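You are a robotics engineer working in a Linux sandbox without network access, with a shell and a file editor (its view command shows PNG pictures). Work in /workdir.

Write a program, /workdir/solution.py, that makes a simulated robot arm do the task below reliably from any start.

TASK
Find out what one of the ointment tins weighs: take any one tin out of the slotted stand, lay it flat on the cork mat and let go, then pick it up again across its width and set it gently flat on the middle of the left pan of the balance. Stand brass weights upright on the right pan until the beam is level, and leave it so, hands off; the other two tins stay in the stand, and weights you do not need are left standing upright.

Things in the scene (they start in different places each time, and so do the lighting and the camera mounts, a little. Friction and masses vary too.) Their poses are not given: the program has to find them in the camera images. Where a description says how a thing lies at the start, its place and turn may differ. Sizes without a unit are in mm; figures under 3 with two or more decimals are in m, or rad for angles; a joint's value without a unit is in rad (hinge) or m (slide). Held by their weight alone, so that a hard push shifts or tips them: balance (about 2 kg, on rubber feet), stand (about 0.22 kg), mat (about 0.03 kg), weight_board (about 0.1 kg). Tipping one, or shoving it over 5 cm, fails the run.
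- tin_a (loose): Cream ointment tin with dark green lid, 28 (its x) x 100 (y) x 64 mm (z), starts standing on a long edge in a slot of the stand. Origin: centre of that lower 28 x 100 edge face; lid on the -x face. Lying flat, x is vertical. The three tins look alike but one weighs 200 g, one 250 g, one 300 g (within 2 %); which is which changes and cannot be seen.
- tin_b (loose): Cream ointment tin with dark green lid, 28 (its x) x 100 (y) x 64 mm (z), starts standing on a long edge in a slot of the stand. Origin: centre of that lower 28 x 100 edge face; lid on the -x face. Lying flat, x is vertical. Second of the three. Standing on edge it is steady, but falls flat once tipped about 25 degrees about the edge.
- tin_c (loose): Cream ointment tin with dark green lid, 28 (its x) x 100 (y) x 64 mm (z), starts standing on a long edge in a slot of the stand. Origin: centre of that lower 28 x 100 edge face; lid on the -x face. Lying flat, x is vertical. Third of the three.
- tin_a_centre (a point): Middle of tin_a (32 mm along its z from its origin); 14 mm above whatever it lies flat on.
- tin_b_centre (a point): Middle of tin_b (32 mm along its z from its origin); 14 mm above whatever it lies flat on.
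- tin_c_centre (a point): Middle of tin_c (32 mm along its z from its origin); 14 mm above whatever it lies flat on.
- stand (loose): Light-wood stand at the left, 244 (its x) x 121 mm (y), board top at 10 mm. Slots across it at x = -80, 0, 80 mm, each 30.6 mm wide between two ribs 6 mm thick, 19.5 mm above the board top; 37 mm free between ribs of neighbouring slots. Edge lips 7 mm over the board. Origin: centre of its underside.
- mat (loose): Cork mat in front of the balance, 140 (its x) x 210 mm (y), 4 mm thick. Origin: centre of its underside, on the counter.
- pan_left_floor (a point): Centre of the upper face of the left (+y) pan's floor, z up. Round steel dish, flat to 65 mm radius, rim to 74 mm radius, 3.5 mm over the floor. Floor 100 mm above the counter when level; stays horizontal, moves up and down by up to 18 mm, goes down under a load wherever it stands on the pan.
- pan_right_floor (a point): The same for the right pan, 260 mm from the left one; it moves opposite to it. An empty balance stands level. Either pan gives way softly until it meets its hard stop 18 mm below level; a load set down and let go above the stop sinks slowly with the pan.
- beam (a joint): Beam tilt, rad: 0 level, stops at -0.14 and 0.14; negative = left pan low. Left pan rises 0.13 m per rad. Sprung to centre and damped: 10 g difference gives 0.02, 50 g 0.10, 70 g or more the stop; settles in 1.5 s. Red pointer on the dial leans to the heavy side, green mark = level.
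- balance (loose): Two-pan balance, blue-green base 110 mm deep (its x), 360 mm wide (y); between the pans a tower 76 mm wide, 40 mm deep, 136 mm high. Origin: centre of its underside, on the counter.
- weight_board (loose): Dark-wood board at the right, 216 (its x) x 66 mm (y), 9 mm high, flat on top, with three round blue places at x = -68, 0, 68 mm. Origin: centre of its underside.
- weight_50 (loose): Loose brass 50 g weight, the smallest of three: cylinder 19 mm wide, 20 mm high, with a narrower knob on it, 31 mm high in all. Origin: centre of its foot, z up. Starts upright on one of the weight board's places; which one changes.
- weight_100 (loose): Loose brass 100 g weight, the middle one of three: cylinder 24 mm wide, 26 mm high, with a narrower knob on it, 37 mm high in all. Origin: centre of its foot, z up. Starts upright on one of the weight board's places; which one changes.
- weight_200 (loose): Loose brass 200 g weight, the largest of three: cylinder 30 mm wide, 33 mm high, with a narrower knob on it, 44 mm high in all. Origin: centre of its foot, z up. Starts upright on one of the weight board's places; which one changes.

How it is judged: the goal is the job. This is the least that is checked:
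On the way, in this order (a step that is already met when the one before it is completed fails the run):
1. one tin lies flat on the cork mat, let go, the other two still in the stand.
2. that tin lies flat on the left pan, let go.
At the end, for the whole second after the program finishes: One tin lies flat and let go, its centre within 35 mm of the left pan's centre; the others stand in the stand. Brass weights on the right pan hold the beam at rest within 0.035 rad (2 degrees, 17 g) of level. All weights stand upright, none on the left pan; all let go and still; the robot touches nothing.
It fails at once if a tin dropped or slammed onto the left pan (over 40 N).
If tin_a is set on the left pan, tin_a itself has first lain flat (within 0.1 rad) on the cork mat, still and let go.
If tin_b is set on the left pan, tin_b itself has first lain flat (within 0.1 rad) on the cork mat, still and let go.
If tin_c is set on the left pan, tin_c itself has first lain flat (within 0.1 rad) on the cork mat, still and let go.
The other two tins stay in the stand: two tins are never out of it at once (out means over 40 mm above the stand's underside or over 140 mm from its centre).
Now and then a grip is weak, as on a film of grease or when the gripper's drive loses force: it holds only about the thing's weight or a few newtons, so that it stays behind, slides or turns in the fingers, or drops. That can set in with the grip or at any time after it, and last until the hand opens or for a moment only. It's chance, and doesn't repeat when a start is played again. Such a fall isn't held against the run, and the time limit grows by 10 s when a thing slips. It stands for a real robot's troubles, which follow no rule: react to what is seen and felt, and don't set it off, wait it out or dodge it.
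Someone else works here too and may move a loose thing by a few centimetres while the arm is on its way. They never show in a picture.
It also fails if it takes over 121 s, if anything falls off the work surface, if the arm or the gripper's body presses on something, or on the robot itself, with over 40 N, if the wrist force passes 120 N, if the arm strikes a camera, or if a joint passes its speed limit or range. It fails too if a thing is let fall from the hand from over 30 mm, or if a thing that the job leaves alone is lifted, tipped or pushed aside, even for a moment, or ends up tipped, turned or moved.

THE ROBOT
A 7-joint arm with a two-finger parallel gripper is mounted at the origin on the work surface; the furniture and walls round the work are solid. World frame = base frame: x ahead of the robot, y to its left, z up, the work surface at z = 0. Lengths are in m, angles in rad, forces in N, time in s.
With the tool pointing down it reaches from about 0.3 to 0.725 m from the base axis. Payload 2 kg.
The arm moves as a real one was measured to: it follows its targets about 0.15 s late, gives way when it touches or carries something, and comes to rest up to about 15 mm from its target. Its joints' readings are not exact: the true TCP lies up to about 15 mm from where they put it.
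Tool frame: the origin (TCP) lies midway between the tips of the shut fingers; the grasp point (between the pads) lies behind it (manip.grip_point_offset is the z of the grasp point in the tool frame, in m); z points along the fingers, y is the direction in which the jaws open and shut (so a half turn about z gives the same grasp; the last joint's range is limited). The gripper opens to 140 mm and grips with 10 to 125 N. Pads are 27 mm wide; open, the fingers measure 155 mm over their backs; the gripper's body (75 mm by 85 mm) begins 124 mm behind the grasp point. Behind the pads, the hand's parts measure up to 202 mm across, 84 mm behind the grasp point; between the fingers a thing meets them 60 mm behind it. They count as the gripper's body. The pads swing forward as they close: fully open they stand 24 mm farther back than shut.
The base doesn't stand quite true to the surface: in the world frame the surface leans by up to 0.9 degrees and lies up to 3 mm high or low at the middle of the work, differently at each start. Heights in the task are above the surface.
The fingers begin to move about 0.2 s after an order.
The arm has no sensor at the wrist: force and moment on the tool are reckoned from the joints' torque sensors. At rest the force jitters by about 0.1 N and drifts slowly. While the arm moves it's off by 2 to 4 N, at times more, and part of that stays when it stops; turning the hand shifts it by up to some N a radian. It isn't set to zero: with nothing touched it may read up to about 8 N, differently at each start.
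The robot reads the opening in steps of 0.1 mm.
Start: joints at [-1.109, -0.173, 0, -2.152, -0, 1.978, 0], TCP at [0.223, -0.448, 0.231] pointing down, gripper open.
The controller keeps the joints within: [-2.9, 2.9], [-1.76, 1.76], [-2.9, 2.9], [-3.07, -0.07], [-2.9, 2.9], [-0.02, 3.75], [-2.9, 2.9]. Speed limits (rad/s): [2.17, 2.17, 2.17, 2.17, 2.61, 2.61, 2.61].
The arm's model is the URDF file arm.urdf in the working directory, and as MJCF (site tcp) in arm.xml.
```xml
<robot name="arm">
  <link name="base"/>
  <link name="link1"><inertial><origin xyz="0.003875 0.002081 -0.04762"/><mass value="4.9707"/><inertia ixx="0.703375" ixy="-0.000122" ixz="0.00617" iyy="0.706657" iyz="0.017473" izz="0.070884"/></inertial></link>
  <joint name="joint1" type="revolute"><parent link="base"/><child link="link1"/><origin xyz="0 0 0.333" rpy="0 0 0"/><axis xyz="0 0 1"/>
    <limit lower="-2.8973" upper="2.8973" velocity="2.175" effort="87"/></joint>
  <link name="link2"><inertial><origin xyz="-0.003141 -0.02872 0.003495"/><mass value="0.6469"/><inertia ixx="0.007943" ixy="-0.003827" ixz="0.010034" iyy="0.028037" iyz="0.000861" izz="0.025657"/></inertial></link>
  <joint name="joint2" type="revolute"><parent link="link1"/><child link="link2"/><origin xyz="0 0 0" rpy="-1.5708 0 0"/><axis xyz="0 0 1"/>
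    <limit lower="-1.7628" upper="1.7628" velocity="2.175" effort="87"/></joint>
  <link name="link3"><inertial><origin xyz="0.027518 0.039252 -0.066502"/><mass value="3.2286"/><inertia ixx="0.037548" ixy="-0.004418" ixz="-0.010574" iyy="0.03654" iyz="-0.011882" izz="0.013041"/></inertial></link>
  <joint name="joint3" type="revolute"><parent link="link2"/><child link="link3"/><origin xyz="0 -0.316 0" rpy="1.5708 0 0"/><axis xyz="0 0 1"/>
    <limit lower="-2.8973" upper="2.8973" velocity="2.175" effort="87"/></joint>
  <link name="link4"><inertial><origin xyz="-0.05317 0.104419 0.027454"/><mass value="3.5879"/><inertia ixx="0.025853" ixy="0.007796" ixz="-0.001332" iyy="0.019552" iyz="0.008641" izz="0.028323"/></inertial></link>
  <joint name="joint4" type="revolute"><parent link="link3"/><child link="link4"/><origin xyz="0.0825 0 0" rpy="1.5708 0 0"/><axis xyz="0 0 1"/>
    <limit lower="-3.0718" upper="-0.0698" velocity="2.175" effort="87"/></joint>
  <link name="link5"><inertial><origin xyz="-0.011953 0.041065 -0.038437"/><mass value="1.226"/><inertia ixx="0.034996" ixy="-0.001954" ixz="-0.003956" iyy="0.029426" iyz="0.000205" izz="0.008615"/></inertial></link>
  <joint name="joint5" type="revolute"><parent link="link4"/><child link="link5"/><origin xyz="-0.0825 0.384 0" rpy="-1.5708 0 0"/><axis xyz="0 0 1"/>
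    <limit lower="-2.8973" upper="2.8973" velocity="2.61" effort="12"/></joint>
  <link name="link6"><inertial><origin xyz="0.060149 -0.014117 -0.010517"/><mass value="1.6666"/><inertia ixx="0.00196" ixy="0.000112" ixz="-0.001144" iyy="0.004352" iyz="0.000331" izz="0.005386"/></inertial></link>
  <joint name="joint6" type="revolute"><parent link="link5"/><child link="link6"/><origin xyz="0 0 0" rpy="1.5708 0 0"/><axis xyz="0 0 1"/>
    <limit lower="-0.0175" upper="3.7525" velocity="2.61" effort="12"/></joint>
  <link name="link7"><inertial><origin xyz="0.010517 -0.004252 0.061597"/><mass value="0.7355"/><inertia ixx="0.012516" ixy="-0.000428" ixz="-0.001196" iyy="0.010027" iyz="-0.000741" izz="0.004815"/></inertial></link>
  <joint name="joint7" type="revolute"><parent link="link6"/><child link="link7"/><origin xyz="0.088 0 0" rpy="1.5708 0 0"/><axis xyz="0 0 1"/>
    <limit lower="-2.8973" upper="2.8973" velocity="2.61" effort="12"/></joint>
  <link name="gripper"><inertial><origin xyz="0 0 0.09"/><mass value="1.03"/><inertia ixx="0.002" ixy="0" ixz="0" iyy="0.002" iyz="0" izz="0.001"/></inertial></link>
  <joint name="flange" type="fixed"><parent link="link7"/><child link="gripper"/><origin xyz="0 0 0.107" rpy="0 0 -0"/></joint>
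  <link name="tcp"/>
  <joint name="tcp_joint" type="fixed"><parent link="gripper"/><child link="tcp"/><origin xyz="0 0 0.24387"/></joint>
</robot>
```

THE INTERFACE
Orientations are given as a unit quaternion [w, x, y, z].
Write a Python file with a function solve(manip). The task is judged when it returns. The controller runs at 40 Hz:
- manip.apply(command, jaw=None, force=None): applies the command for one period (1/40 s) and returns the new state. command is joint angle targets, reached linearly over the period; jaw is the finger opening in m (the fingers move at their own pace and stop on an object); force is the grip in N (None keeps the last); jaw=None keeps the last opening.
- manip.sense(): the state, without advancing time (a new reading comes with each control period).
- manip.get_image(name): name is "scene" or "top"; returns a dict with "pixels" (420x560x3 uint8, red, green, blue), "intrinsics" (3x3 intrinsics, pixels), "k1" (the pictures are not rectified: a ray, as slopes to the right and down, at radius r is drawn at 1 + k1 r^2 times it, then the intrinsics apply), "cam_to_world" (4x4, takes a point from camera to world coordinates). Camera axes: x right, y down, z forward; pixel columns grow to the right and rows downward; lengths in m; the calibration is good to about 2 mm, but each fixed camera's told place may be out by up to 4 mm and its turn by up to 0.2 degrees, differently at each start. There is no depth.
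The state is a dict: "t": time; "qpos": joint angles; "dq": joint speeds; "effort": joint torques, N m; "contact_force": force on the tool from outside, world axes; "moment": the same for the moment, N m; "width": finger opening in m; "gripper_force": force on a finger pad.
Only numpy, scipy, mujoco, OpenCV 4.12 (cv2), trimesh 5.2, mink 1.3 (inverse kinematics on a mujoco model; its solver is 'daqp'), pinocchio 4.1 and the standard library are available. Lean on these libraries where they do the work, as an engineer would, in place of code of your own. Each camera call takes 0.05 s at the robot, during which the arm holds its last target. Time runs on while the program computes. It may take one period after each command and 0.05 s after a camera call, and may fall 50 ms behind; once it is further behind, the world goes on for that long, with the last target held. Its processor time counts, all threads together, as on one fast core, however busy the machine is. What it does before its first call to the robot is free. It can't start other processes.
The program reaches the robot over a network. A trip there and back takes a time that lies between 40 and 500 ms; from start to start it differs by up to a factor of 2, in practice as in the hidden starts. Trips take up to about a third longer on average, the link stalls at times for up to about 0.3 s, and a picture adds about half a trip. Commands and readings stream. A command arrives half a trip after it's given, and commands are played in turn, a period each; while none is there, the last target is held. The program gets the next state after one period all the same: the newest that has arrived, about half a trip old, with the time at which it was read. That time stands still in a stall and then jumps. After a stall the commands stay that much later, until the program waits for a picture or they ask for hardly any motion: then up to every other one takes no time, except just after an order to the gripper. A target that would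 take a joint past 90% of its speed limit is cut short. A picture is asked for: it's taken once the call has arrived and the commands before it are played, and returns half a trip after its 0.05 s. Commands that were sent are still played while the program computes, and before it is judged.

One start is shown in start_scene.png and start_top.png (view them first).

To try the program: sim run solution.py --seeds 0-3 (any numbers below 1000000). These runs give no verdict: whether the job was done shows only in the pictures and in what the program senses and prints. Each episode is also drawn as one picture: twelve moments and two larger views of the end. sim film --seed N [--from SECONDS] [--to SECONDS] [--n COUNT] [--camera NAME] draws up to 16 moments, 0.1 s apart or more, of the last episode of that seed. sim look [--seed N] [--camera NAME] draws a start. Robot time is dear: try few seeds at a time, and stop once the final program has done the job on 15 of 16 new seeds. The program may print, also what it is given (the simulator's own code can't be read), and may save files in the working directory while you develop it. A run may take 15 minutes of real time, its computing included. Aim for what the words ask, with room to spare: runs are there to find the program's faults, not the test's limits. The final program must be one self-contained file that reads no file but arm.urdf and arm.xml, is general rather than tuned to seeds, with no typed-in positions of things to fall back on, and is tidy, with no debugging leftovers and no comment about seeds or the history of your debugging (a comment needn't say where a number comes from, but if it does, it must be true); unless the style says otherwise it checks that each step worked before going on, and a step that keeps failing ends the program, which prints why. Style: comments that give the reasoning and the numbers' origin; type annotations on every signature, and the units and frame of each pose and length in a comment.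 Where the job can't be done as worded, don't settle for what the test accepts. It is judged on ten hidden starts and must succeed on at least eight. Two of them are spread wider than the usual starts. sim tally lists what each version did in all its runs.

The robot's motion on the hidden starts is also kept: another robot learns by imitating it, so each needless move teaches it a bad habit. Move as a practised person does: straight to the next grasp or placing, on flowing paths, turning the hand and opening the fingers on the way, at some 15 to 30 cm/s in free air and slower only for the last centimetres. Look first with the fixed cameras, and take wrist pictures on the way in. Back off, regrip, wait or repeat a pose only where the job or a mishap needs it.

View /workdir/start_scene.png

View /workdir/start_top.png

```bash
cd /workdir; ls -la; cat arm.xml; sim --help; nproc; python -V
```

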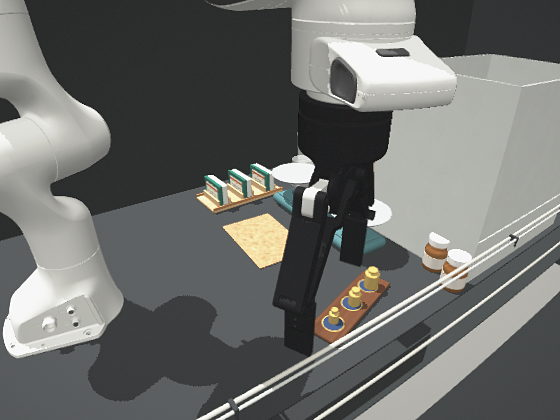

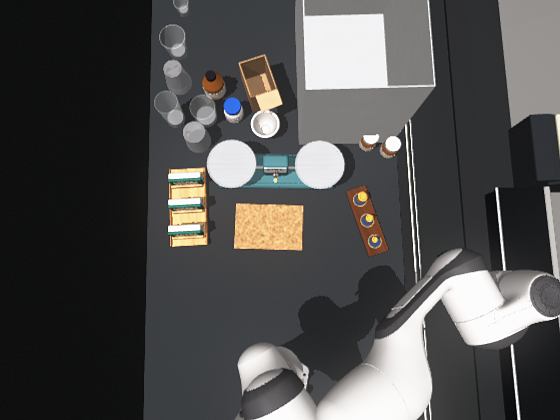

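```text
total 608
drwxr-xr-x  3 agent agent   4096 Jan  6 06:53 .
drwxr-xr-x 23 root  root    4096 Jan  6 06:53 ..
-rw-r--r--  1 agent agent   3564 Jan  1  1970 arm.urdf
-rw-r--r--  1 agent agent   2537 Jan  1  1970 arm.xml
drwxr-xr-x  2 agent agent   4096 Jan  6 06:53 pics
-rw-r--r--  1 agent agent 301126 Jan  1  1970 start_scene.png
-rw-r--r--  1 agent agent 295839 Jan  1  1970 start_top.png
<mujoco model="arm">
  <compiler angle="radian" eulerseq="XYZ"/>
  <worldbody>
    <body name="link1" pos="0 0 0.333" euler="0 0 0">
      <joint name="joint1" axis="0 0 1" range="-2.8973 2.8973" armature="0.135"/>
      <inertial pos="0.003875 0.002081 -0.04762" mass="4.9707" fullinertia="0.703375 0.706657 0.070884 -0.000122 0.00617 0.017473"/>
      <body name="link2" pos="0 0 0" euler="-1.5708 0 0">
        <joint name="joint2" axis="0 0 1" range="-1.7628 1.7628" armature="0.271"/>
        <inertial pos="-0.003141 -0.02872 0.003495" mass="0.6469" fullinertia="0.007943 0.028037 0.025657 -0.003827 0.010034 0.000861"/>
        <body name="link3" pos="0 -0.316 0" euler="1.5708 0 0">
          <joint name="joint3" axis="0 0 1" range="-2.8973 2.8973" armature="0.0984"/>
          <inertial pos="0.027518 0.039252 -0.066502" mass="3.2286" fullinertia="0.037548 0.03654 0.013041 -0.004418 -0.010574 -0.011882"/>
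          <body name="link4" pos="0.0825 0 0" euler="1.5708 0 0">
            <joint name="joint4" axis="0 0 1" range="-3.0718 -0.0698" armature="0.0771"/>
            <inertial pos="-0.05317 0.104419 0.027454" mass="3.5879" fullinertia="0.025853 0.019552 0.028323 0.007796 -0.001332 0.008641"/>
            <body name="link5" pos="-0.0825 0.384 0" euler="-1.5708 0 0">
              <joint name="joint5" axis="0 0 1" range="-2.8973 2.8973" armature="0.0378"/>
              <inertial pos="-0.011953 0.041065 -0.038437" mass="1.226" fullinertia="0.034996 0.029426 0.008615 -0.001954 -0.003956 0.000205"/>
              <body name="link6" pos="0 0 0" euler="1.5708 0 0">
                <joint name="joint6" axis="0 0 1" range="-0.0175 3.7525" armature="0.0402"/>
                <inertial pos="0.060149 -0.014117 -0.010517" mass="1.6666" fullinertia="0.00196 0.004352 0.005386 0.000112 -0.001144 0.000331"/>
                <body name="link7" pos="0.088 0 0" euler="1.5708 0 0">
                  <joint name="joint7" axis="0 0 1" range="-2.8973 2.8973" armature="0.0228"/>
                  <inertial pos="0.010517 -0.004252 0.061597" mass="0.7355" fullinertia="0.012516 0.010027 0.004815 -0.000428 -0.001196 -0.000741"/>
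                  <body name="gripper" pos="0 0 0.107" euler="0 0 -0">
                    <inertial pos="0 0 0.090" mass="1.03" diaginertia="0.002 0.002 0.001"/>
                    <site name="tcp" pos="0 0 0.24387"/>
                  </body>
                </body>
              </body>
            </body>
          </body>
        </body>
      </body>
    </body>
  </worldbody>
</mujoco>usage: sim [-h] {run,look,film,tally} ...

positional arguments:
  {run,look,film,tally}

options:
  -h, --help            show this help message and exit
4
Python 3.13.15
```

```bash
cd /workdir; for c in run look film tally; do sim $c --help; done; ls pics; python -c "import matplotlib; print(matplotlib.__version__)"; python -c "import PIL; print('pil')"; pip list 2>/dev/null
```

```bash
cd /workdir; sim look --seed 1; sim look --seed 2 --camera top; ls pics
```

```text
usage: sim run [-h] [--seeds SEEDS] [--film] program

positional arguments:
  program

options:
  -h, --help     show this help message and exit
  --seeds SEEDS
  --film
usage: sim look [-h] [--seed SEED] [--camera CAMERA]

options:
  -h, --help       show this help message and exit
  --seed SEED
  --camera CAMERA
usage: sim film [-h] [--seed SEED] [--from START] [--to STOP] [--n N]
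                [--camera CAMERA]

options:
  -h, --help       show this help message and exit
  --seed SEED
  --from START
  --to STOP
  --n N
  --camera CAMERA
usage: sim tally [-h] [program]

positional arguments:
  program

options:
  -h, --help  show this help message and exit
pil
Traceback (most recent call last):
  File "<string>", line 1, in <module>
    import matplotlib; print(matplotlib.__version__)
    ^^^^^^^^^^^^^^^^^
ModuleNotFoundError: No module named 'matplotlib'
```

```text
picture: /workdir/pics/look_1.png
picture: /workdir/pics/look_2.png
look_1.png
look_2.png
```

View /workdir/pics/look_1.png

View /workdir/pics/look_2.png

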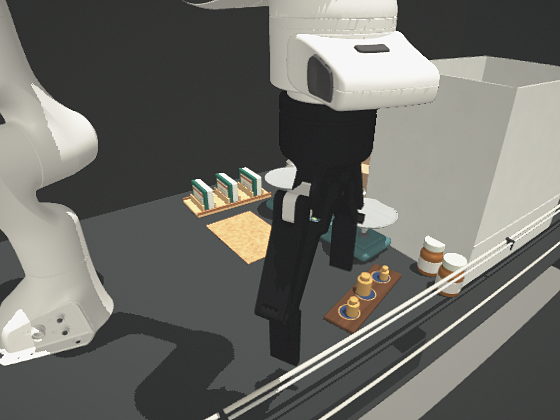

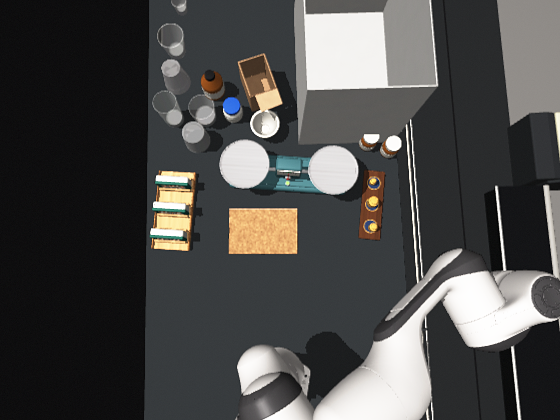

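```bash
cd /workdir; mkdir -p dev data; cat > dev/probe0.py <<'E'
import numpy as np, pickle, time, os
def solve(manip):
    print([a for a in dir(manip) if not a.startswith('_')], manip.grip_point_offset)
    s=manip.sense(); print(s)
    out={'s':s}
    for n in ('top','scene'):
        out[n]=manip.get_image(n); print(n,{k:v for k,v in out[n].items() if k!='pixels'}, manip.sense()['t'])
    pickle.dump(out,open('data/p0_%d.pkl'%int(time.time()*1000),'wb'))
E
sim run dev/probe0.py --seeds 0-1; ls data pics; sim tally; MUJOCO_GL=egl python -c "
import mujoco
m=mujoco.MjModel.from_xml_path('arm.xml'); r=mujoco.Renderer(m)" 2>&1 | tail -1;  MUJOCO_GL=osmesa python -c "
import mujoco
m=mujoco.MjModel.from_xml_path('arm.xml'); r=mujoco.Renderer(m);print('ok')" 2>&1 | tail -1
```

```text
seed 0: ran (2.0 s)
  peaks (forces smoothed over 0.04 s; joint_speed as a share of its limit): {'wrist_N': 0.04, 'joint_speed': 0.0}
  printed:
    ['Unreachable', 'apply', 'get_image', 'grip_point_offset', 'sense'] -0.0188
    {'t': 0.0, 'qpos': array([-1.10901752e+00, -1.70911117e-01,  3.35571942e-05, -2.15160492e+00,
           -1.80991417e-07,  1.97845720e+00,  3.29074945e-05]), 'dq': array([-0.0031197 , -0.00182582, -0.00263604, -0.00030928,  0.00146424,
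            0.0042273 ,  0.00027486]), 'effort': array([-1.54008894e+00, -2.75892573e+01, -1.71628917e+00,  2.58886810e+01,
            2.14013004e-01,  3.10718520e+00,  9.76779768e-03]), 'contact_force': array([ 2.1659029 ,  1.80059286, -2.86530175]), 'moment': array([ 0.26457984, -0.22721095,  0.05598845]), 'gripper_force': 0.0, 'width': 0.14003900000000002}
    top {'intrinsics': array([[458.80991855,   0.        , 273.6604605 ],
           [  0.        , 458.80991855, 216.10905017],
           [  0.        ,   0.        ,   1.        ]]), 'k1': 0.00013479241076317598, 'cam_to_world': array([[ 0.00404542, -0.9887233 ,  0.14969925,  0.27571514],
           [-0.99997363, -0.0030968 ,  0.00656941,  0.00410857],
           [-0.00603174, -0.14972188, -0.98870975,  1.38875015],
           [ 0.        ,  0.        ,  0.        ,  1.        ]])} 0.2417
    scene {'intrinsics': array([[377.25263168,   0.        , 275.60403506],
           [  0.        , 377.25263168, 209.40092269],
           [  0.        ,   0.        ,   1.        ]]), 'k1': -0.08056113650974321, 'cam_to_world': array([[ 0.82918171, -0.2857918 ,  0.48039644,  0.01145199],
           [-0.55803079, -0.37317955,  0.74117384, -0.68925402],
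           [-0.03254728, -0.8826438 , -0.46891428,  0.51377336],
           [ 0.        ,  0.        ,  0.        ,  1.        ]])} 0.6083
seed 1: ran (2.38 s)
  peaks (forces smoothed over 0.04 s; joint_speed as a share of its limit): {'wrist_N': 0.07, 'joint_speed': 0.0}
  printed:
    ['Unreachable', 'apply', 'get_image', 'grip_point_offset', 'sense'] -0.0188
    {'t': 0.0, 'qpos': array([-1.10899621e+00, -1.70895229e-01,  3.89287807e-06, -2.15162684e+00,
            5.72136104e-06,  1.97851051e+00, -8.93173373e-06]), 'dq': array([-0.00253051, -0.00072207,  0.00347931,  0.00254956,  0.00232203,
            0.00202412,  0.00103776]), 'effort': array([  1.30459288, -26.95141819,   1.21116411,  24.10400152,
             0.79973359,   2.39133349,  -0.14068393]), 'contact_force': array([-0.38449869, -3.40082571, -0.78430004]), 'moment': array([-0.02248333,  0.0109684 , -0.08318949]), 'gripper_force': 0.0, 'width': 0.14003900000000002}
    top {'intrinsics': array([[458.80991855,   0.        , 273.6604605 ],
           [  0.        , 458.80991855, 216.10905017],
           [  0.        ,   0.        ,   1.        ]]), 'k1': 0.00013479241076317598, 'cam_to_world': array([[-0.01916705, -0.99340064,  0.11308311,  0.294795  ],
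           [-0.99979415,  0.01829082, -0.00878114,  0.00539399],
           [ 0.0066548 , -0.11322814, -0.99354673,  1.38508507],
           [ 0.        ,  0.        ,  0.        ,  1.        ]])} 0.35
    scene {'intrinsics': array([[377.25263168,   0.        , 275.60403506],
           [  0.        , 377.25263168, 209.40092269],
           [  0.        ,   0.        ,   1.        ]]), 'k1': -0.08056113650974321, 'cam_to_world': array([[ 0.82770944, -0.27940209,  0.48665343,  0.03313571],
           [-0.56101804, -0.3927245 ,  0.72871547, -0.66671023],
           [-0.0124839 , -0.87618602, -0.48181139,  0.52707007],
           [ 0.        ,  0.        ,  0.        ,  1.        ]])} 0.9
2 run
data:
p0_1799218516829.pkl
p0_1799218517189.pkl

pics:
look_1.png
look_2.png
version 1, dev/probe0.py: 2 runs, on seeds 0-1; peak wrist force 0 N, highest fall 0 mm, largest shift of a thing to be left alone 0 mm
The program as it stands hasn't run.
AttributeError: 'NoneType' object has no attribute 'eglQueryString'
AttributeError: 'NoneType' object has no attribute 'glGetError'
```

```bash
cd /workdir; cat > dev/u.py <<'E'
import numpy as np, cv2, pickle, glob
def proj(im,P):
    T=im['cam_to_world'];K=im['intrinsics'];c=(np.asarray(P,float)-T[:3,3])@T[:3,:3]
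    r=c[...,:2]/c[...,2:];r=r*(1+im['k1']*(r**2).sum(-1,keepdims=True))
    return r*[K[0,0],K[1,1]]+K[:2,2]
def ray(im,uv):
    T=im['cam_to_world'];K=im['intrinsics'];d=(np.asarray(uv,float)-K[:2,2])/[K[0,0],K[1,1]];r=d.copy()
    for _ in range(10): r=d/(1+im['k1']*(r**2).sum(-1,keepdims=True))
    return np.concatenate([r,np.ones_like(r[...,:1])],-1)@T[:3,:3].T
def onz(im,uv,z):
    d=ray(im,uv);o=im['cam_to_world'][:3,3];return o+d*((z-o[2])/d[...,2:])
def tri(a,ua,b,ub):
    A=np.zeros((3,3));B=np.zeros(3)
    for im,u in((a,ua),(b,ub)):
        d=ray(im,u);d/=np.linalg.norm(d);M=np.eye(3)-np.outer(d,d);A+=M;B+=M@im['cam_to_world'][:3,3]
    return np.linalg.solve(A,B)
def crop(px,x0,y0,x1,y1,s,gamma=1,interp=cv2.INTER_CUBIC):
    c=px[y0:y1,x0:x1]
    c=(255*(c/255.)**gamma).astype(np.uint8)
    return cv2.resize(c,None,fx=s,fy=s,interpolation=interp)
def save(n,px): cv2.imwrite('/workdir/pics/'+n+'.png',np.ascontiguousarray(px[...,::-1]))
E
cd dev; python -c "
from u import *
d=pickle.load(open(sorted(glob.glob('../data/p0*'))[0],'rb'))
save('a',crop(d['top']['pixels'],140,120,420,270,5,interp=0))
save('b',crop(d['scene']['pixels'],170,130,480,370,5,0.7,interp=0))
"
```

View /workdir/pics/a.png

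View /workdir/pics/b.png

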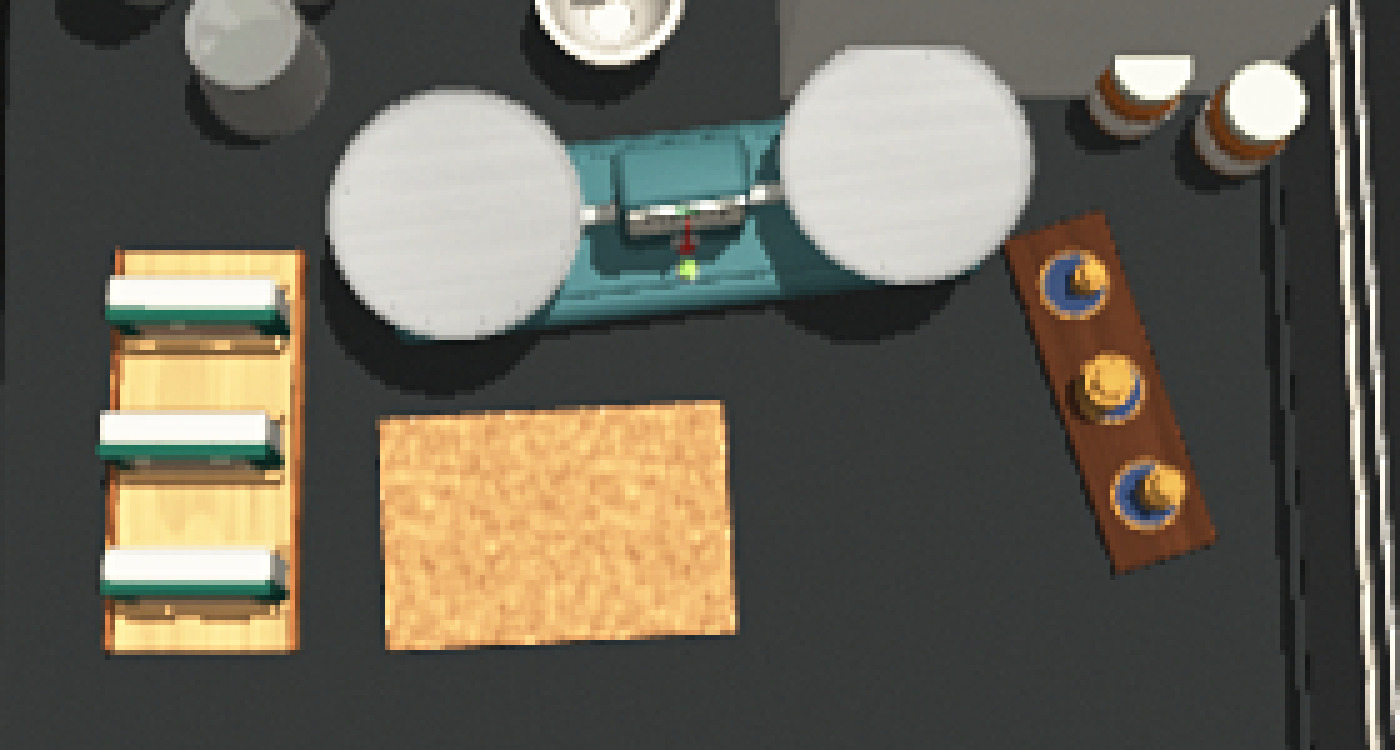

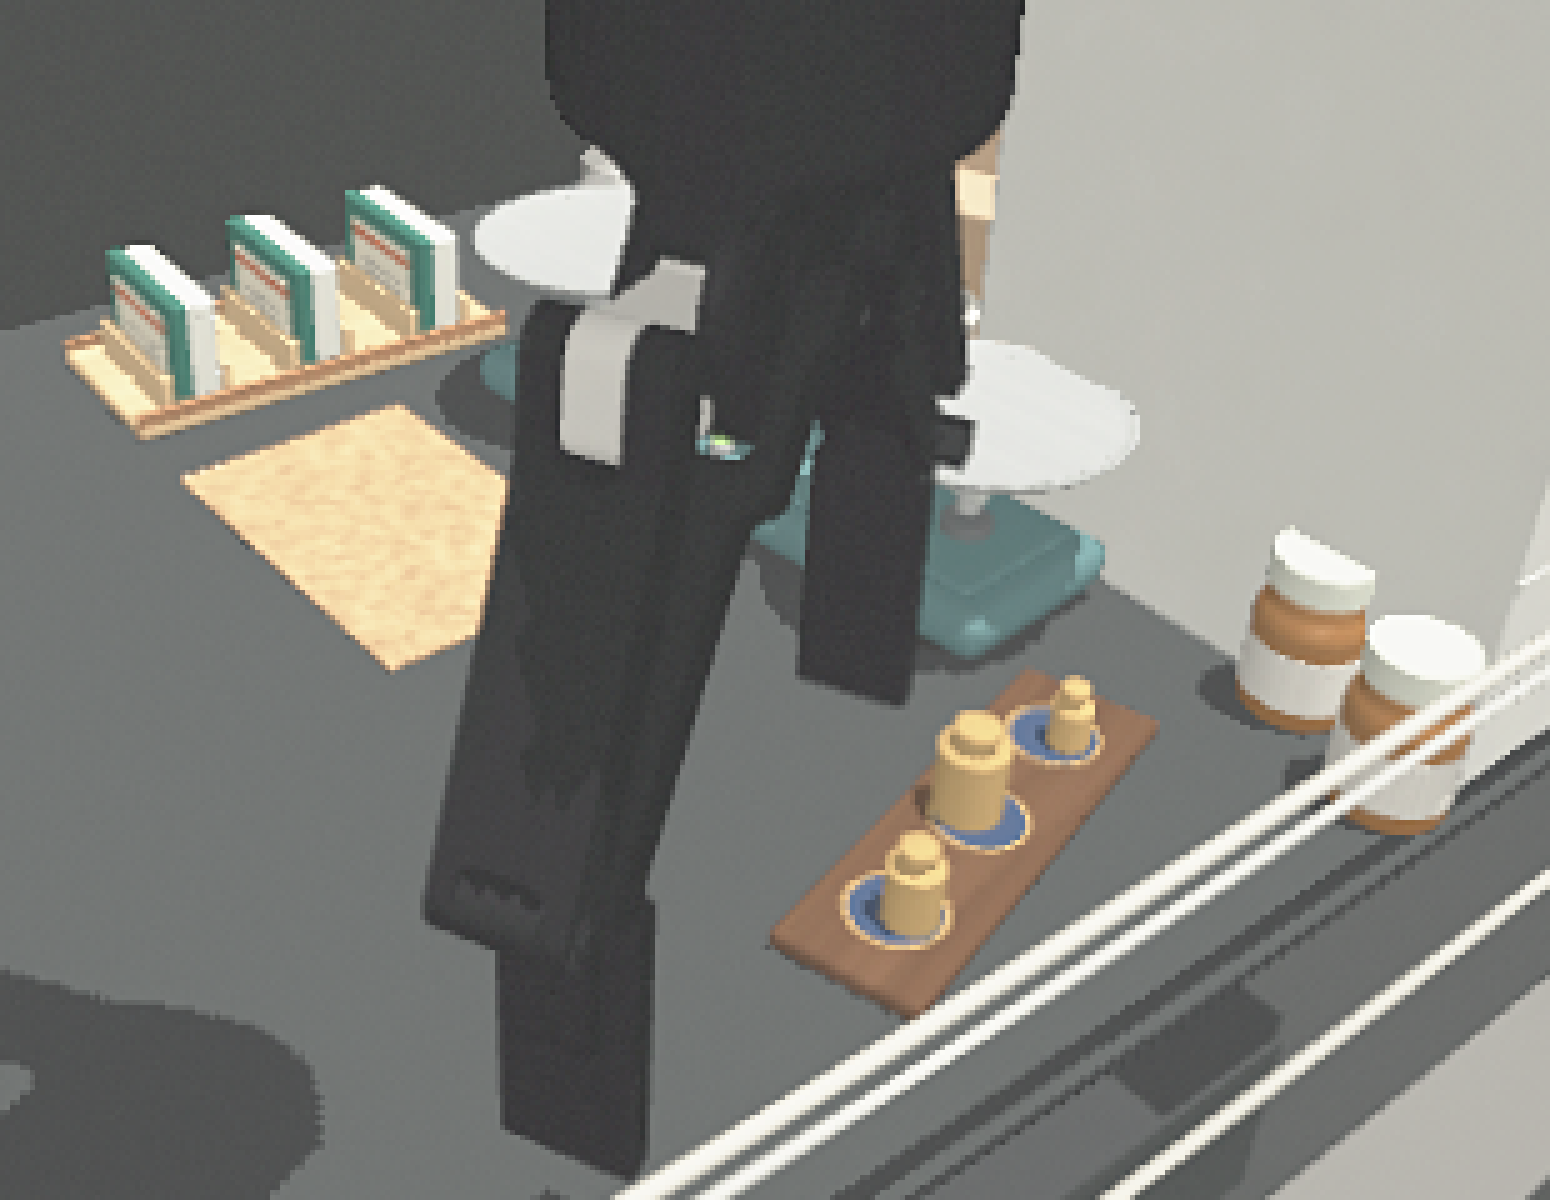

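```bash
cd /workdir/dev; python -c "
from u import *
d=pickle.load(open(sorted(glob.glob('../data/p0*'))[0],'rb'))
t,s=d['top'],d['scene']
f=lambda x,y:(140+x/5-.4,120+y/5-.4)
g=lambda x,y:(170+x/5-.4,130+y/5-.4)
np.set_printoptions(precision=4,suppress=True)
print('tins',[onz(t,f(*p),.074) for p in [(190,570),(190,432),(195,298)]])
print('mat',[onz(t,f(*p),.004) for p in [(378,420),(723,400),(738,633),(387,650)]])
print('mat scene',[onz(s,g(*p),.004) for p in [(400,403),(392,670),(180,478)]])
print('pans',[onz(t,f(*p),.1035) for p in [(455,213),(907,158),(900,45)]])
print('bin base',[onz(t,f(*p),0) for p in [(780,97),(1250,97)]])
print('board',[onz(t,f(*p),0.009) for p in [(1003,242),(1102,210),(1217,540),(1116,574)]])
print('board',[onz(s,g(*p),0.009) for p in [(1028,670),(1158,722),(916,1005),(770,935)]])
print('jar',onz(t,f(1265,100),.09))
save('a',np.hstack([crop(t['pixels'],280,0,560,210,3),crop(s['pixels'],340,30,560,240,3)]))
"
cd ..; for s in 3 4 5 6 7 8 9 10 11 12 13 14; do sim look --seed $s --camera top >/dev/null; done; python -c "
import cv2,numpy as np
L=[cv2.imread(f'pics/look_{s}.png')[90:300,130:440] for s in range(3,15)]
cv2.imwrite('pics/b.png',cv2.resize(np.vstack([np.hstack(L[i:i+4]) for i in (0,4,8)]),None,fx=1.5,fy=1.5))"
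```

View /workdir/pics/a.png

View /workdir/pics/b.png

```text
tins [array([0.3987, 0.2694, 0.074 ]), array([0.4784, 0.2698, 0.074 ]), array([0.5568, 0.2673, 0.074 ])]
mat [array([0.4935, 0.1699, 0.004 ]), array([ 0.5019, -0.0398,  0.004 ]), array([ 0.3602, -0.0458,  0.004 ]), array([0.3539, 0.1652, 0.004 ])]
mat scene [array([0.4979, 0.1638, 0.004 ]), array([ 0.3655, -0.0521,  0.004 ]), array([0.3582, 0.1606, 0.004 ])]
pans [array([0.5974, 0.1137, 0.1035]), array([ 0.6249, -0.1449,  0.1035]), array([ 0.6915, -0.1429,  0.1035])]
bin base [array([ 0.6916, -0.0794,  0.    ]), array([ 0.6866, -0.3712,  0.    ])]
board [array([ 0.5957, -0.2131,  0.009 ]), array([ 0.6146, -0.2745,  0.009 ]), array([ 0.4105, -0.3357,  0.009 ]), array([ 0.3911, -0.2739,  0.009 ])]
board [array([ 0.5973, -0.2242,  0.009 ]), array([ 0.6156, -0.2835,  0.009 ]), array([ 0.4151, -0.3402,  0.009 ]), array([ 0.3949, -0.2827,  0.009 ])]
jar [ 0.6592 -0.3553  0.09  ]
```

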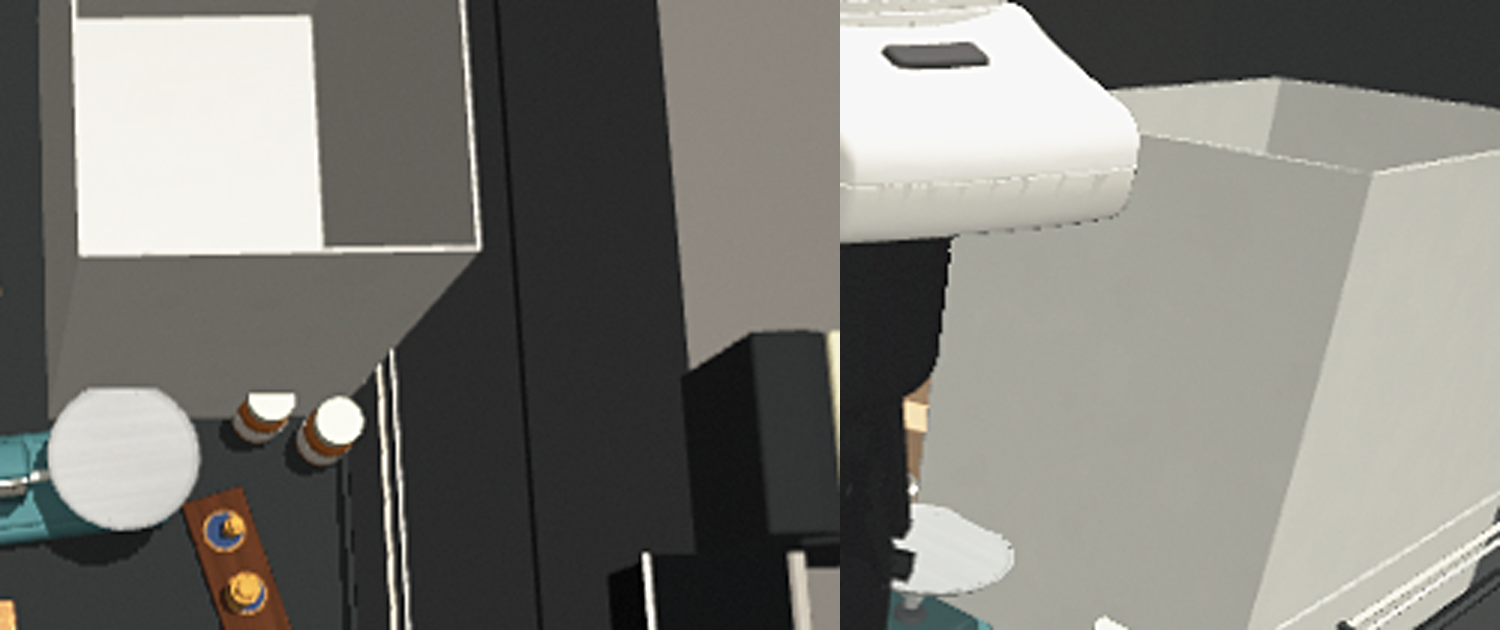

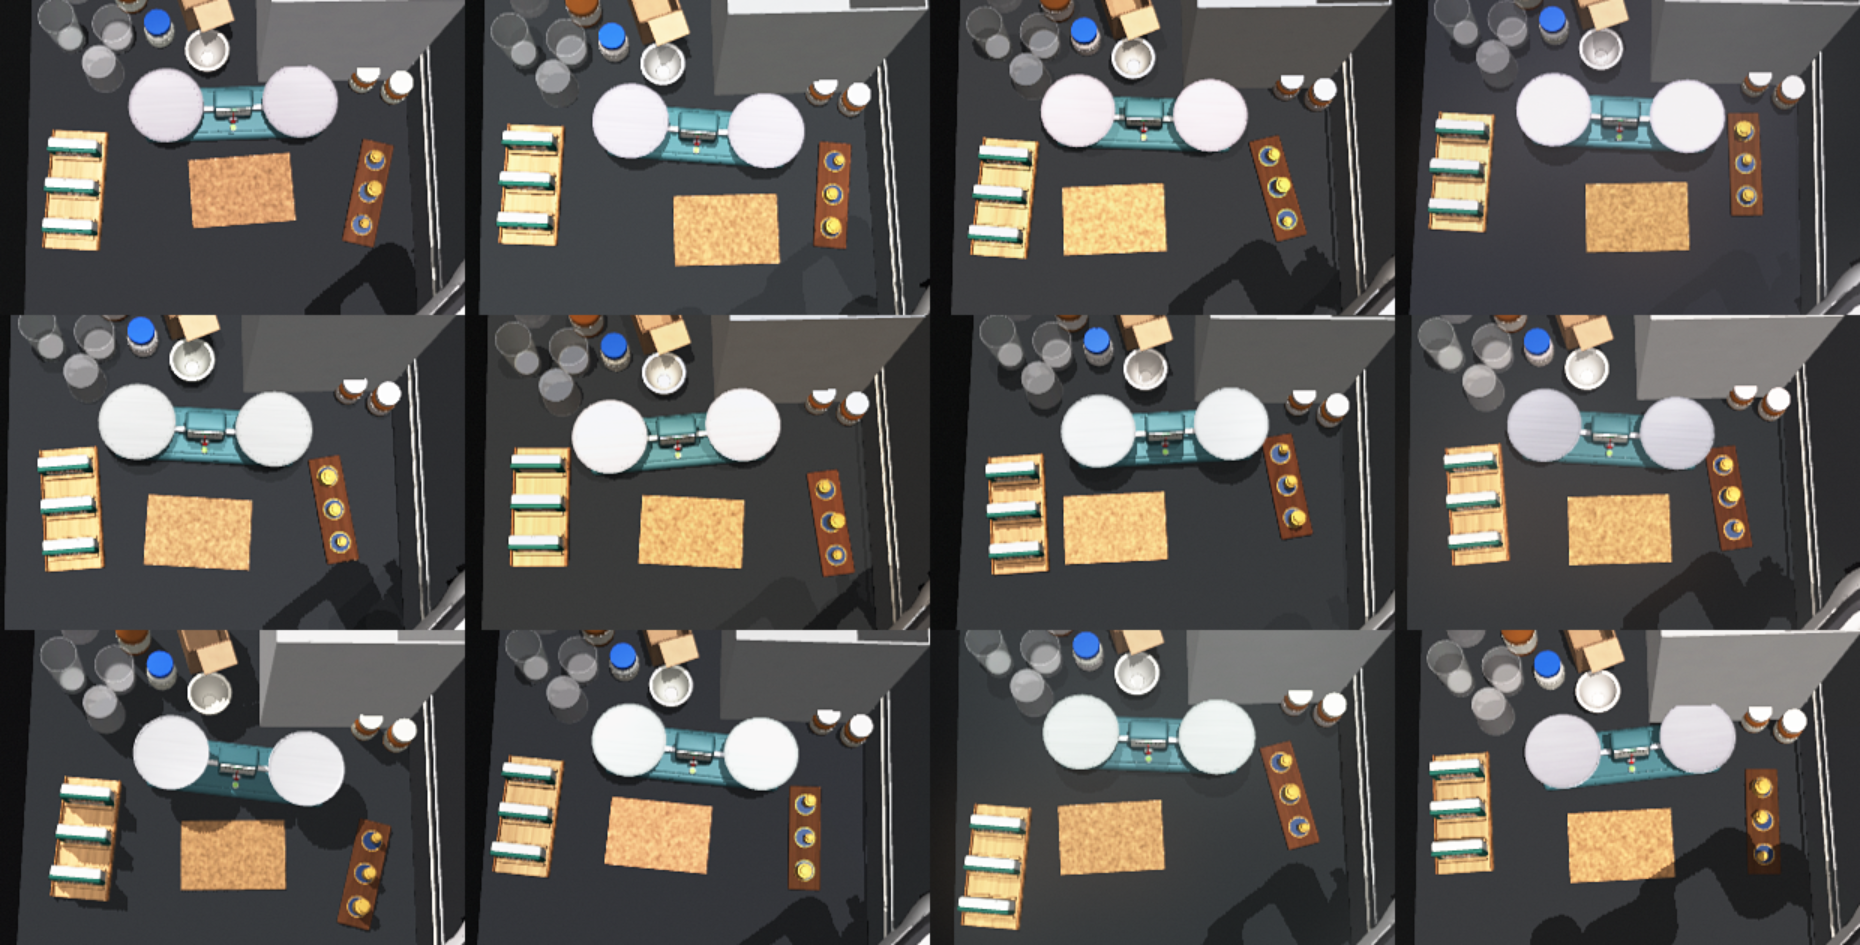

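```bash
cd /workdir; cat > dev/kin.py <<'E'
import numpy as np, mujoco, mink
from scipy.spatial.transform import Rotation as Rot, Slerp
m=mujoco.MjModel.from_xml_path('/workdir/arm.xml'); cfg=mink.Configuration(m); dat=mujoco.MjData(m)
ft=mink.FrameTask('tcp','site',1.0,0.5,lm_damping=1e-4); pt=mink.PostureTask(m,cost=np.array([1,1,3,1,1,1,.3])*2e-3)
Q0=np.array([-1.109,-0.173,0,-2.152,0,1.978,0]); pt.set_target(np.array([0,0.2,0,-2.1,0,2.2,0]))
lim=[mink.ConfigurationLimit(m,min_distance_from_limits=0.05)]
def fk(q):
    dat.qpos[:]=q; mujoco.mj_kinematics(m,dat); return dat.site_xpos[0].copy(),dat.site_xmat[0].reshape(3,3).copy()
def ik(p,R,q,n=3):
    cfg.update(q); ft.set_target(mink.SE3.from_rotation_and_translation(mink.SO3.from_matrix(R),np.array(p,float)))
    for _ in range(n): cfg.integrate_inplace(mink.solve_ik(cfg,[ft,pt],1.0,'daqp',damping=1e-4,limits=lim),1.0)
    return cfg.q.copy()
def ori(yaw,tilt=0):
    return (Rot.from_euler('z',yaw,degrees=True)*Rot.from_euler('y',-tilt,degrees=True)).as_matrix()@np.diag([1,-1,-1.])
def line(q,p1,R1,N=40):
    p0,R0=fk(q); S=Slerp([0,1],Rot.from_matrix([R0,R1])); out=[]
    for s in np.linspace(0,1,N+1)[1:]:
        s=s**3*(10-15*s+6*s*s); s=min(s,1)
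        q=ik(p0+s*(np.array(p1)-p0),S(s).as_matrix(),q); out.append(q)
    return np.array(out)
E
cd dev; python -c "
from kin import *
from u import *
import time
np.set_printoptions(precision=3,suppress=True,linewidth=150)
d=pickle.load(open(sorted(glob.glob('../data/p0*'))[0],'rb'))
print('bin top',tri(d['top'],(440,82.5),d['scene'],(517,88)))
print(fk(Q0))
def sh(n,q,p): fk(q);print(n,q,np.linalg.norm(fk(q)[0]-p).round(4),'wrist',dat.xpos[5],'elbow',dat.xpos[4])
q=line(Q0,[.4,0,.2],ori(0))[-1]
for x,y in ((.40,.27),(.33,.33),(.33,.24)):
  for tilt in (30,45):
    p=[x,y,.045];q1=line(q,p,ori(0,tilt))[-1];sh('pick %d'%tilt,q1,p)
    for yaw in (-90,-60,60,90):
      p=[.41,.03,.02];L=line(q1,p,ori(yaw,tilt-90));sh('   place %d'%yaw,L[-1],p);print('        ',np.abs(np.diff(L,axis=0)).sum(0))
t=time.time();line(q,[.5,.1,.1],ori(20),100);print((time.time()-t)/100)
"
```

```text
bin top [ 0.698 -0.38   0.411]
(array([ 0.223, -0.447,  0.231]), array([[ 0.446, -0.895, -0.   ],
       [-0.895, -0.446,  0.001],
       [-0.001, -0.   , -1.   ]]))
pick 30 [ 0.57  -0.105  0.074 -2.732 -1.308  2.833  1.876] 0.0 wrist [0.247 0.186 0.362] elbow [0.038 0.031 0.656]
   place -90 [-0.533  0.446 -0.019 -2.271  0.878  1.837  0.368] 0.0 wrist [ 0.378 -0.233  0.267] elbow [ 0.181 -0.109  0.582]
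         [1.414 0.698 0.378 0.738 2.189 1.372 1.9  ]
   place -60 [-0.4    0.679  0.007 -1.829  0.551  1.568  0.371] 0.0 wrist [ 0.514 -0.214  0.266] elbow [ 0.242 -0.102  0.527]
         [1.052 0.884 0.206 1.067 1.865 1.492 1.805]
   place 60 [ 0.486  0.742 -0.    -1.708 -0.481  1.488 -0.348] 0.0 wrist [0.515 0.272 0.267] elbow [0.243 0.128 0.51 ]
         [0.167 0.877 0.084 1.047 1.241 1.366 2.222]
   place 90 [ 0.638  0.512  0.023 -2.147 -0.781  1.762 -0.377] 0.0 wrist [0.378 0.293 0.266] elbow [0.181 0.136 0.568]
         [0.137 0.641 0.064 0.6   1.128 1.075 2.251]
pick 45 [ 0.74  -0.078  0.084 -2.774 -1.814  2.583  2.512] 0.0 wrist [0.202 0.218 0.343] elbow [0.038 0.044 0.654]
   place -90 [-0.392  0.22  -0.028 -2.435  0.84   2.079  0.508] 0.0 wrist [ 0.367 -0.164  0.322] elbow [ 0.137 -0.059  0.623]
         [2.136 0.626 1.075 0.728 2.694 1.642 2.269]
   place -60 [-0.306  0.427 -0.008 -2.085  0.516  1.835  0.419] 0.0 wrist [ 0.475 -0.154  0.325] elbow [ 0.196 -0.063  0.587]
         [1.405 0.743 0.463 0.943 2.36  1.668 2.259]
   place 60 [ 0.403  0.478  0.016 -1.994 -0.445  1.77  -0.378] 0.0 wrist [0.477 0.211 0.326] elbow [0.201 0.087 0.576]
         [0.374 0.719 0.12  0.838 1.584 1.374 2.889]
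   place 90 [ 0.51   0.281  0.035 -2.335 -0.741  2.007 -0.488] 0.0 wrist [0.369 0.223 0.323] elbow [0.144 0.084 0.614]
         [0.325 0.522 0.095 0.498 1.363 1.079 2.999]
pick 30 [ 0.828 -0.117  0.105 -2.732 -1.139  2.697  1.966] 0.0 wrist [0.184 0.249 0.366] elbow [0.024 0.039 0.656]
   place -90 [-0.533  0.446 -0.019 -2.271  0.878  1.837  0.368] 0.0 wrist [ 0.378 -0.233  0.267] elbow [ 0.181 -0.108  0.582]
         [1.625 0.831 0.57  0.87  2.084 1.456 1.975]
   place -60 [-0.399  0.679  0.006 -1.829  0.552  1.568  0.371] 0.0 wrist [ 0.514 -0.214  0.266] elbow [ 0.242 -0.102  0.527]
         [1.241 0.985 0.294 1.15  1.751 1.508 1.879]
   place 60 [ 0.486  0.742 -0.    -1.708 -0.481  1.488 -0.348] 0.0 wrist [0.515 0.272 0.267] elbow [0.243 0.128 0.51 ]
         [0.357 0.915 0.109 1.054 1.133 1.266 2.313]
   place 90 [ 0.638  0.512  0.023 -2.147 -0.78   1.762 -0.377] 0.0 wrist [0.378 0.293 0.266] elbow [0.181 0.137 0.568]
         [0.237 0.67  0.085 0.602 1.035 0.957 2.342]
pick 45 [ 1.01  -0.054  0.118 -2.748 -1.517  2.453  2.484] 0.0 wrist [0.131 0.276 0.342] elbow [0.026 0.06  0.653]
   place -90 [-0.392  0.22  -0.028 -2.435  0.84   2.079  0.508] 0.0 wrist [ 0.367 -0.164  0.322] elbow [ 0.137 -0.059  0.623]
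         [2.199 0.798 1.229 0.861 2.437 1.695 2.212]
   place -60 [-0.306  0.427 -0.008 -2.085  0.516  1.835  0.419] 0.0 wrist [ 0.475 -0.154  0.325] elbow [ 0.196 -0.063  0.587]
         [1.493 0.893 0.549 1.062 2.101 1.678 2.211]
   place 60 [ 0.403  0.478  0.015 -1.994 -0.445  1.77  -0.378] 0.0 wrist [0.477 0.211 0.326] elbow [0.201 0.087 0.576]
         [0.608 0.822 0.153 0.915 1.328 1.301 2.861]
   place 90 [ 0.511  0.281  0.035 -2.335 -0.741  2.007 -0.488] 0.0 wrist [0.369 0.223 0.323] elbow [0.144 0.084 0.614]
         [0.506 0.62  0.123 0.576 1.123 1.002 2.972]
pick 30 [ 0.623 -0.318  0.096 -2.951 -1.265  2.82   1.906] 0.0 wrist [0.18  0.157 0.363] elbow [-0.022 -0.006  0.659]
   place -90 [-0.533  0.446 -0.019 -2.271  0.878  1.837  0.368] 0.0 wrist [ 0.378 -0.233  0.267] elbow [ 0.181 -0.109  0.582]
         [1.712 0.867 1.032 0.822 2.144 1.324 1.981]
   place -60 [-0.4    0.679  0.007 -1.829  0.551  1.568  0.371] 0.0 wrist [ 0.514 -0.214  0.266] elbow [ 0.242 -0.102  0.527]
         [1.145 1.043 0.432 1.218 1.818 1.478 1.891]
   place 60 [ 0.486  0.742 -0.    -1.708 -0.481  1.488 -0.348] 0.0 wrist [0.515 0.272 0.267] elbow [0.243 0.128 0.51 ]
         [0.23  1.065 0.163 1.245 1.199 1.352 2.253]
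   place 90 [ 0.638  0.512  0.023 -2.147 -0.781  1.762 -0.377] 0.0 wrist [0.378 0.293 0.266] elbow [0.181 0.136 0.568]
         [0.168 0.831 0.128 0.804 1.087 1.06  2.282]
pick 45 [ 0.863 -0.264  0.098 -2.979 -1.698  2.541  2.529] 0.0 wrist [0.133 0.189 0.344] elbow [-0.008  0.003  0.659]
   place -90 [-0.392  0.22  -0.028 -2.435  0.84   2.079  0.508] 0.0 wrist [ 0.367 -0.164  0.322] elbow [ 0.137 -0.059  0.623]
         [2.479 0.838 1.89  0.64  2.57  1.63  2.291]
   place -60 [-0.306  0.427 -0.008 -2.085  0.516  1.835  0.419] 0.0 wrist [ 0.475 -0.154  0.325] elbow [ 0.196 -0.063  0.587]
         [1.615 0.863 0.841 0.982 2.237 1.673 2.313]
   place 60 [ 0.403  0.478  0.016 -1.994 -0.445  1.77  -0.378] 0.0 wrist [0.477 0.211 0.326] elbow [0.201 0.087 0.576]
         [0.503 0.874 0.209 0.991 1.462 1.39  2.906]
   place 90 [ 0.51   0.281  0.035 -2.335 -0.741  2.007 -0.488] 0.0 wrist [0.369 0.223 0.323] elbow [0.144 0.084 0.614]
         [0.439 0.672 0.158 0.654 1.24  1.094 3.016]
0.0005852389335632324
```

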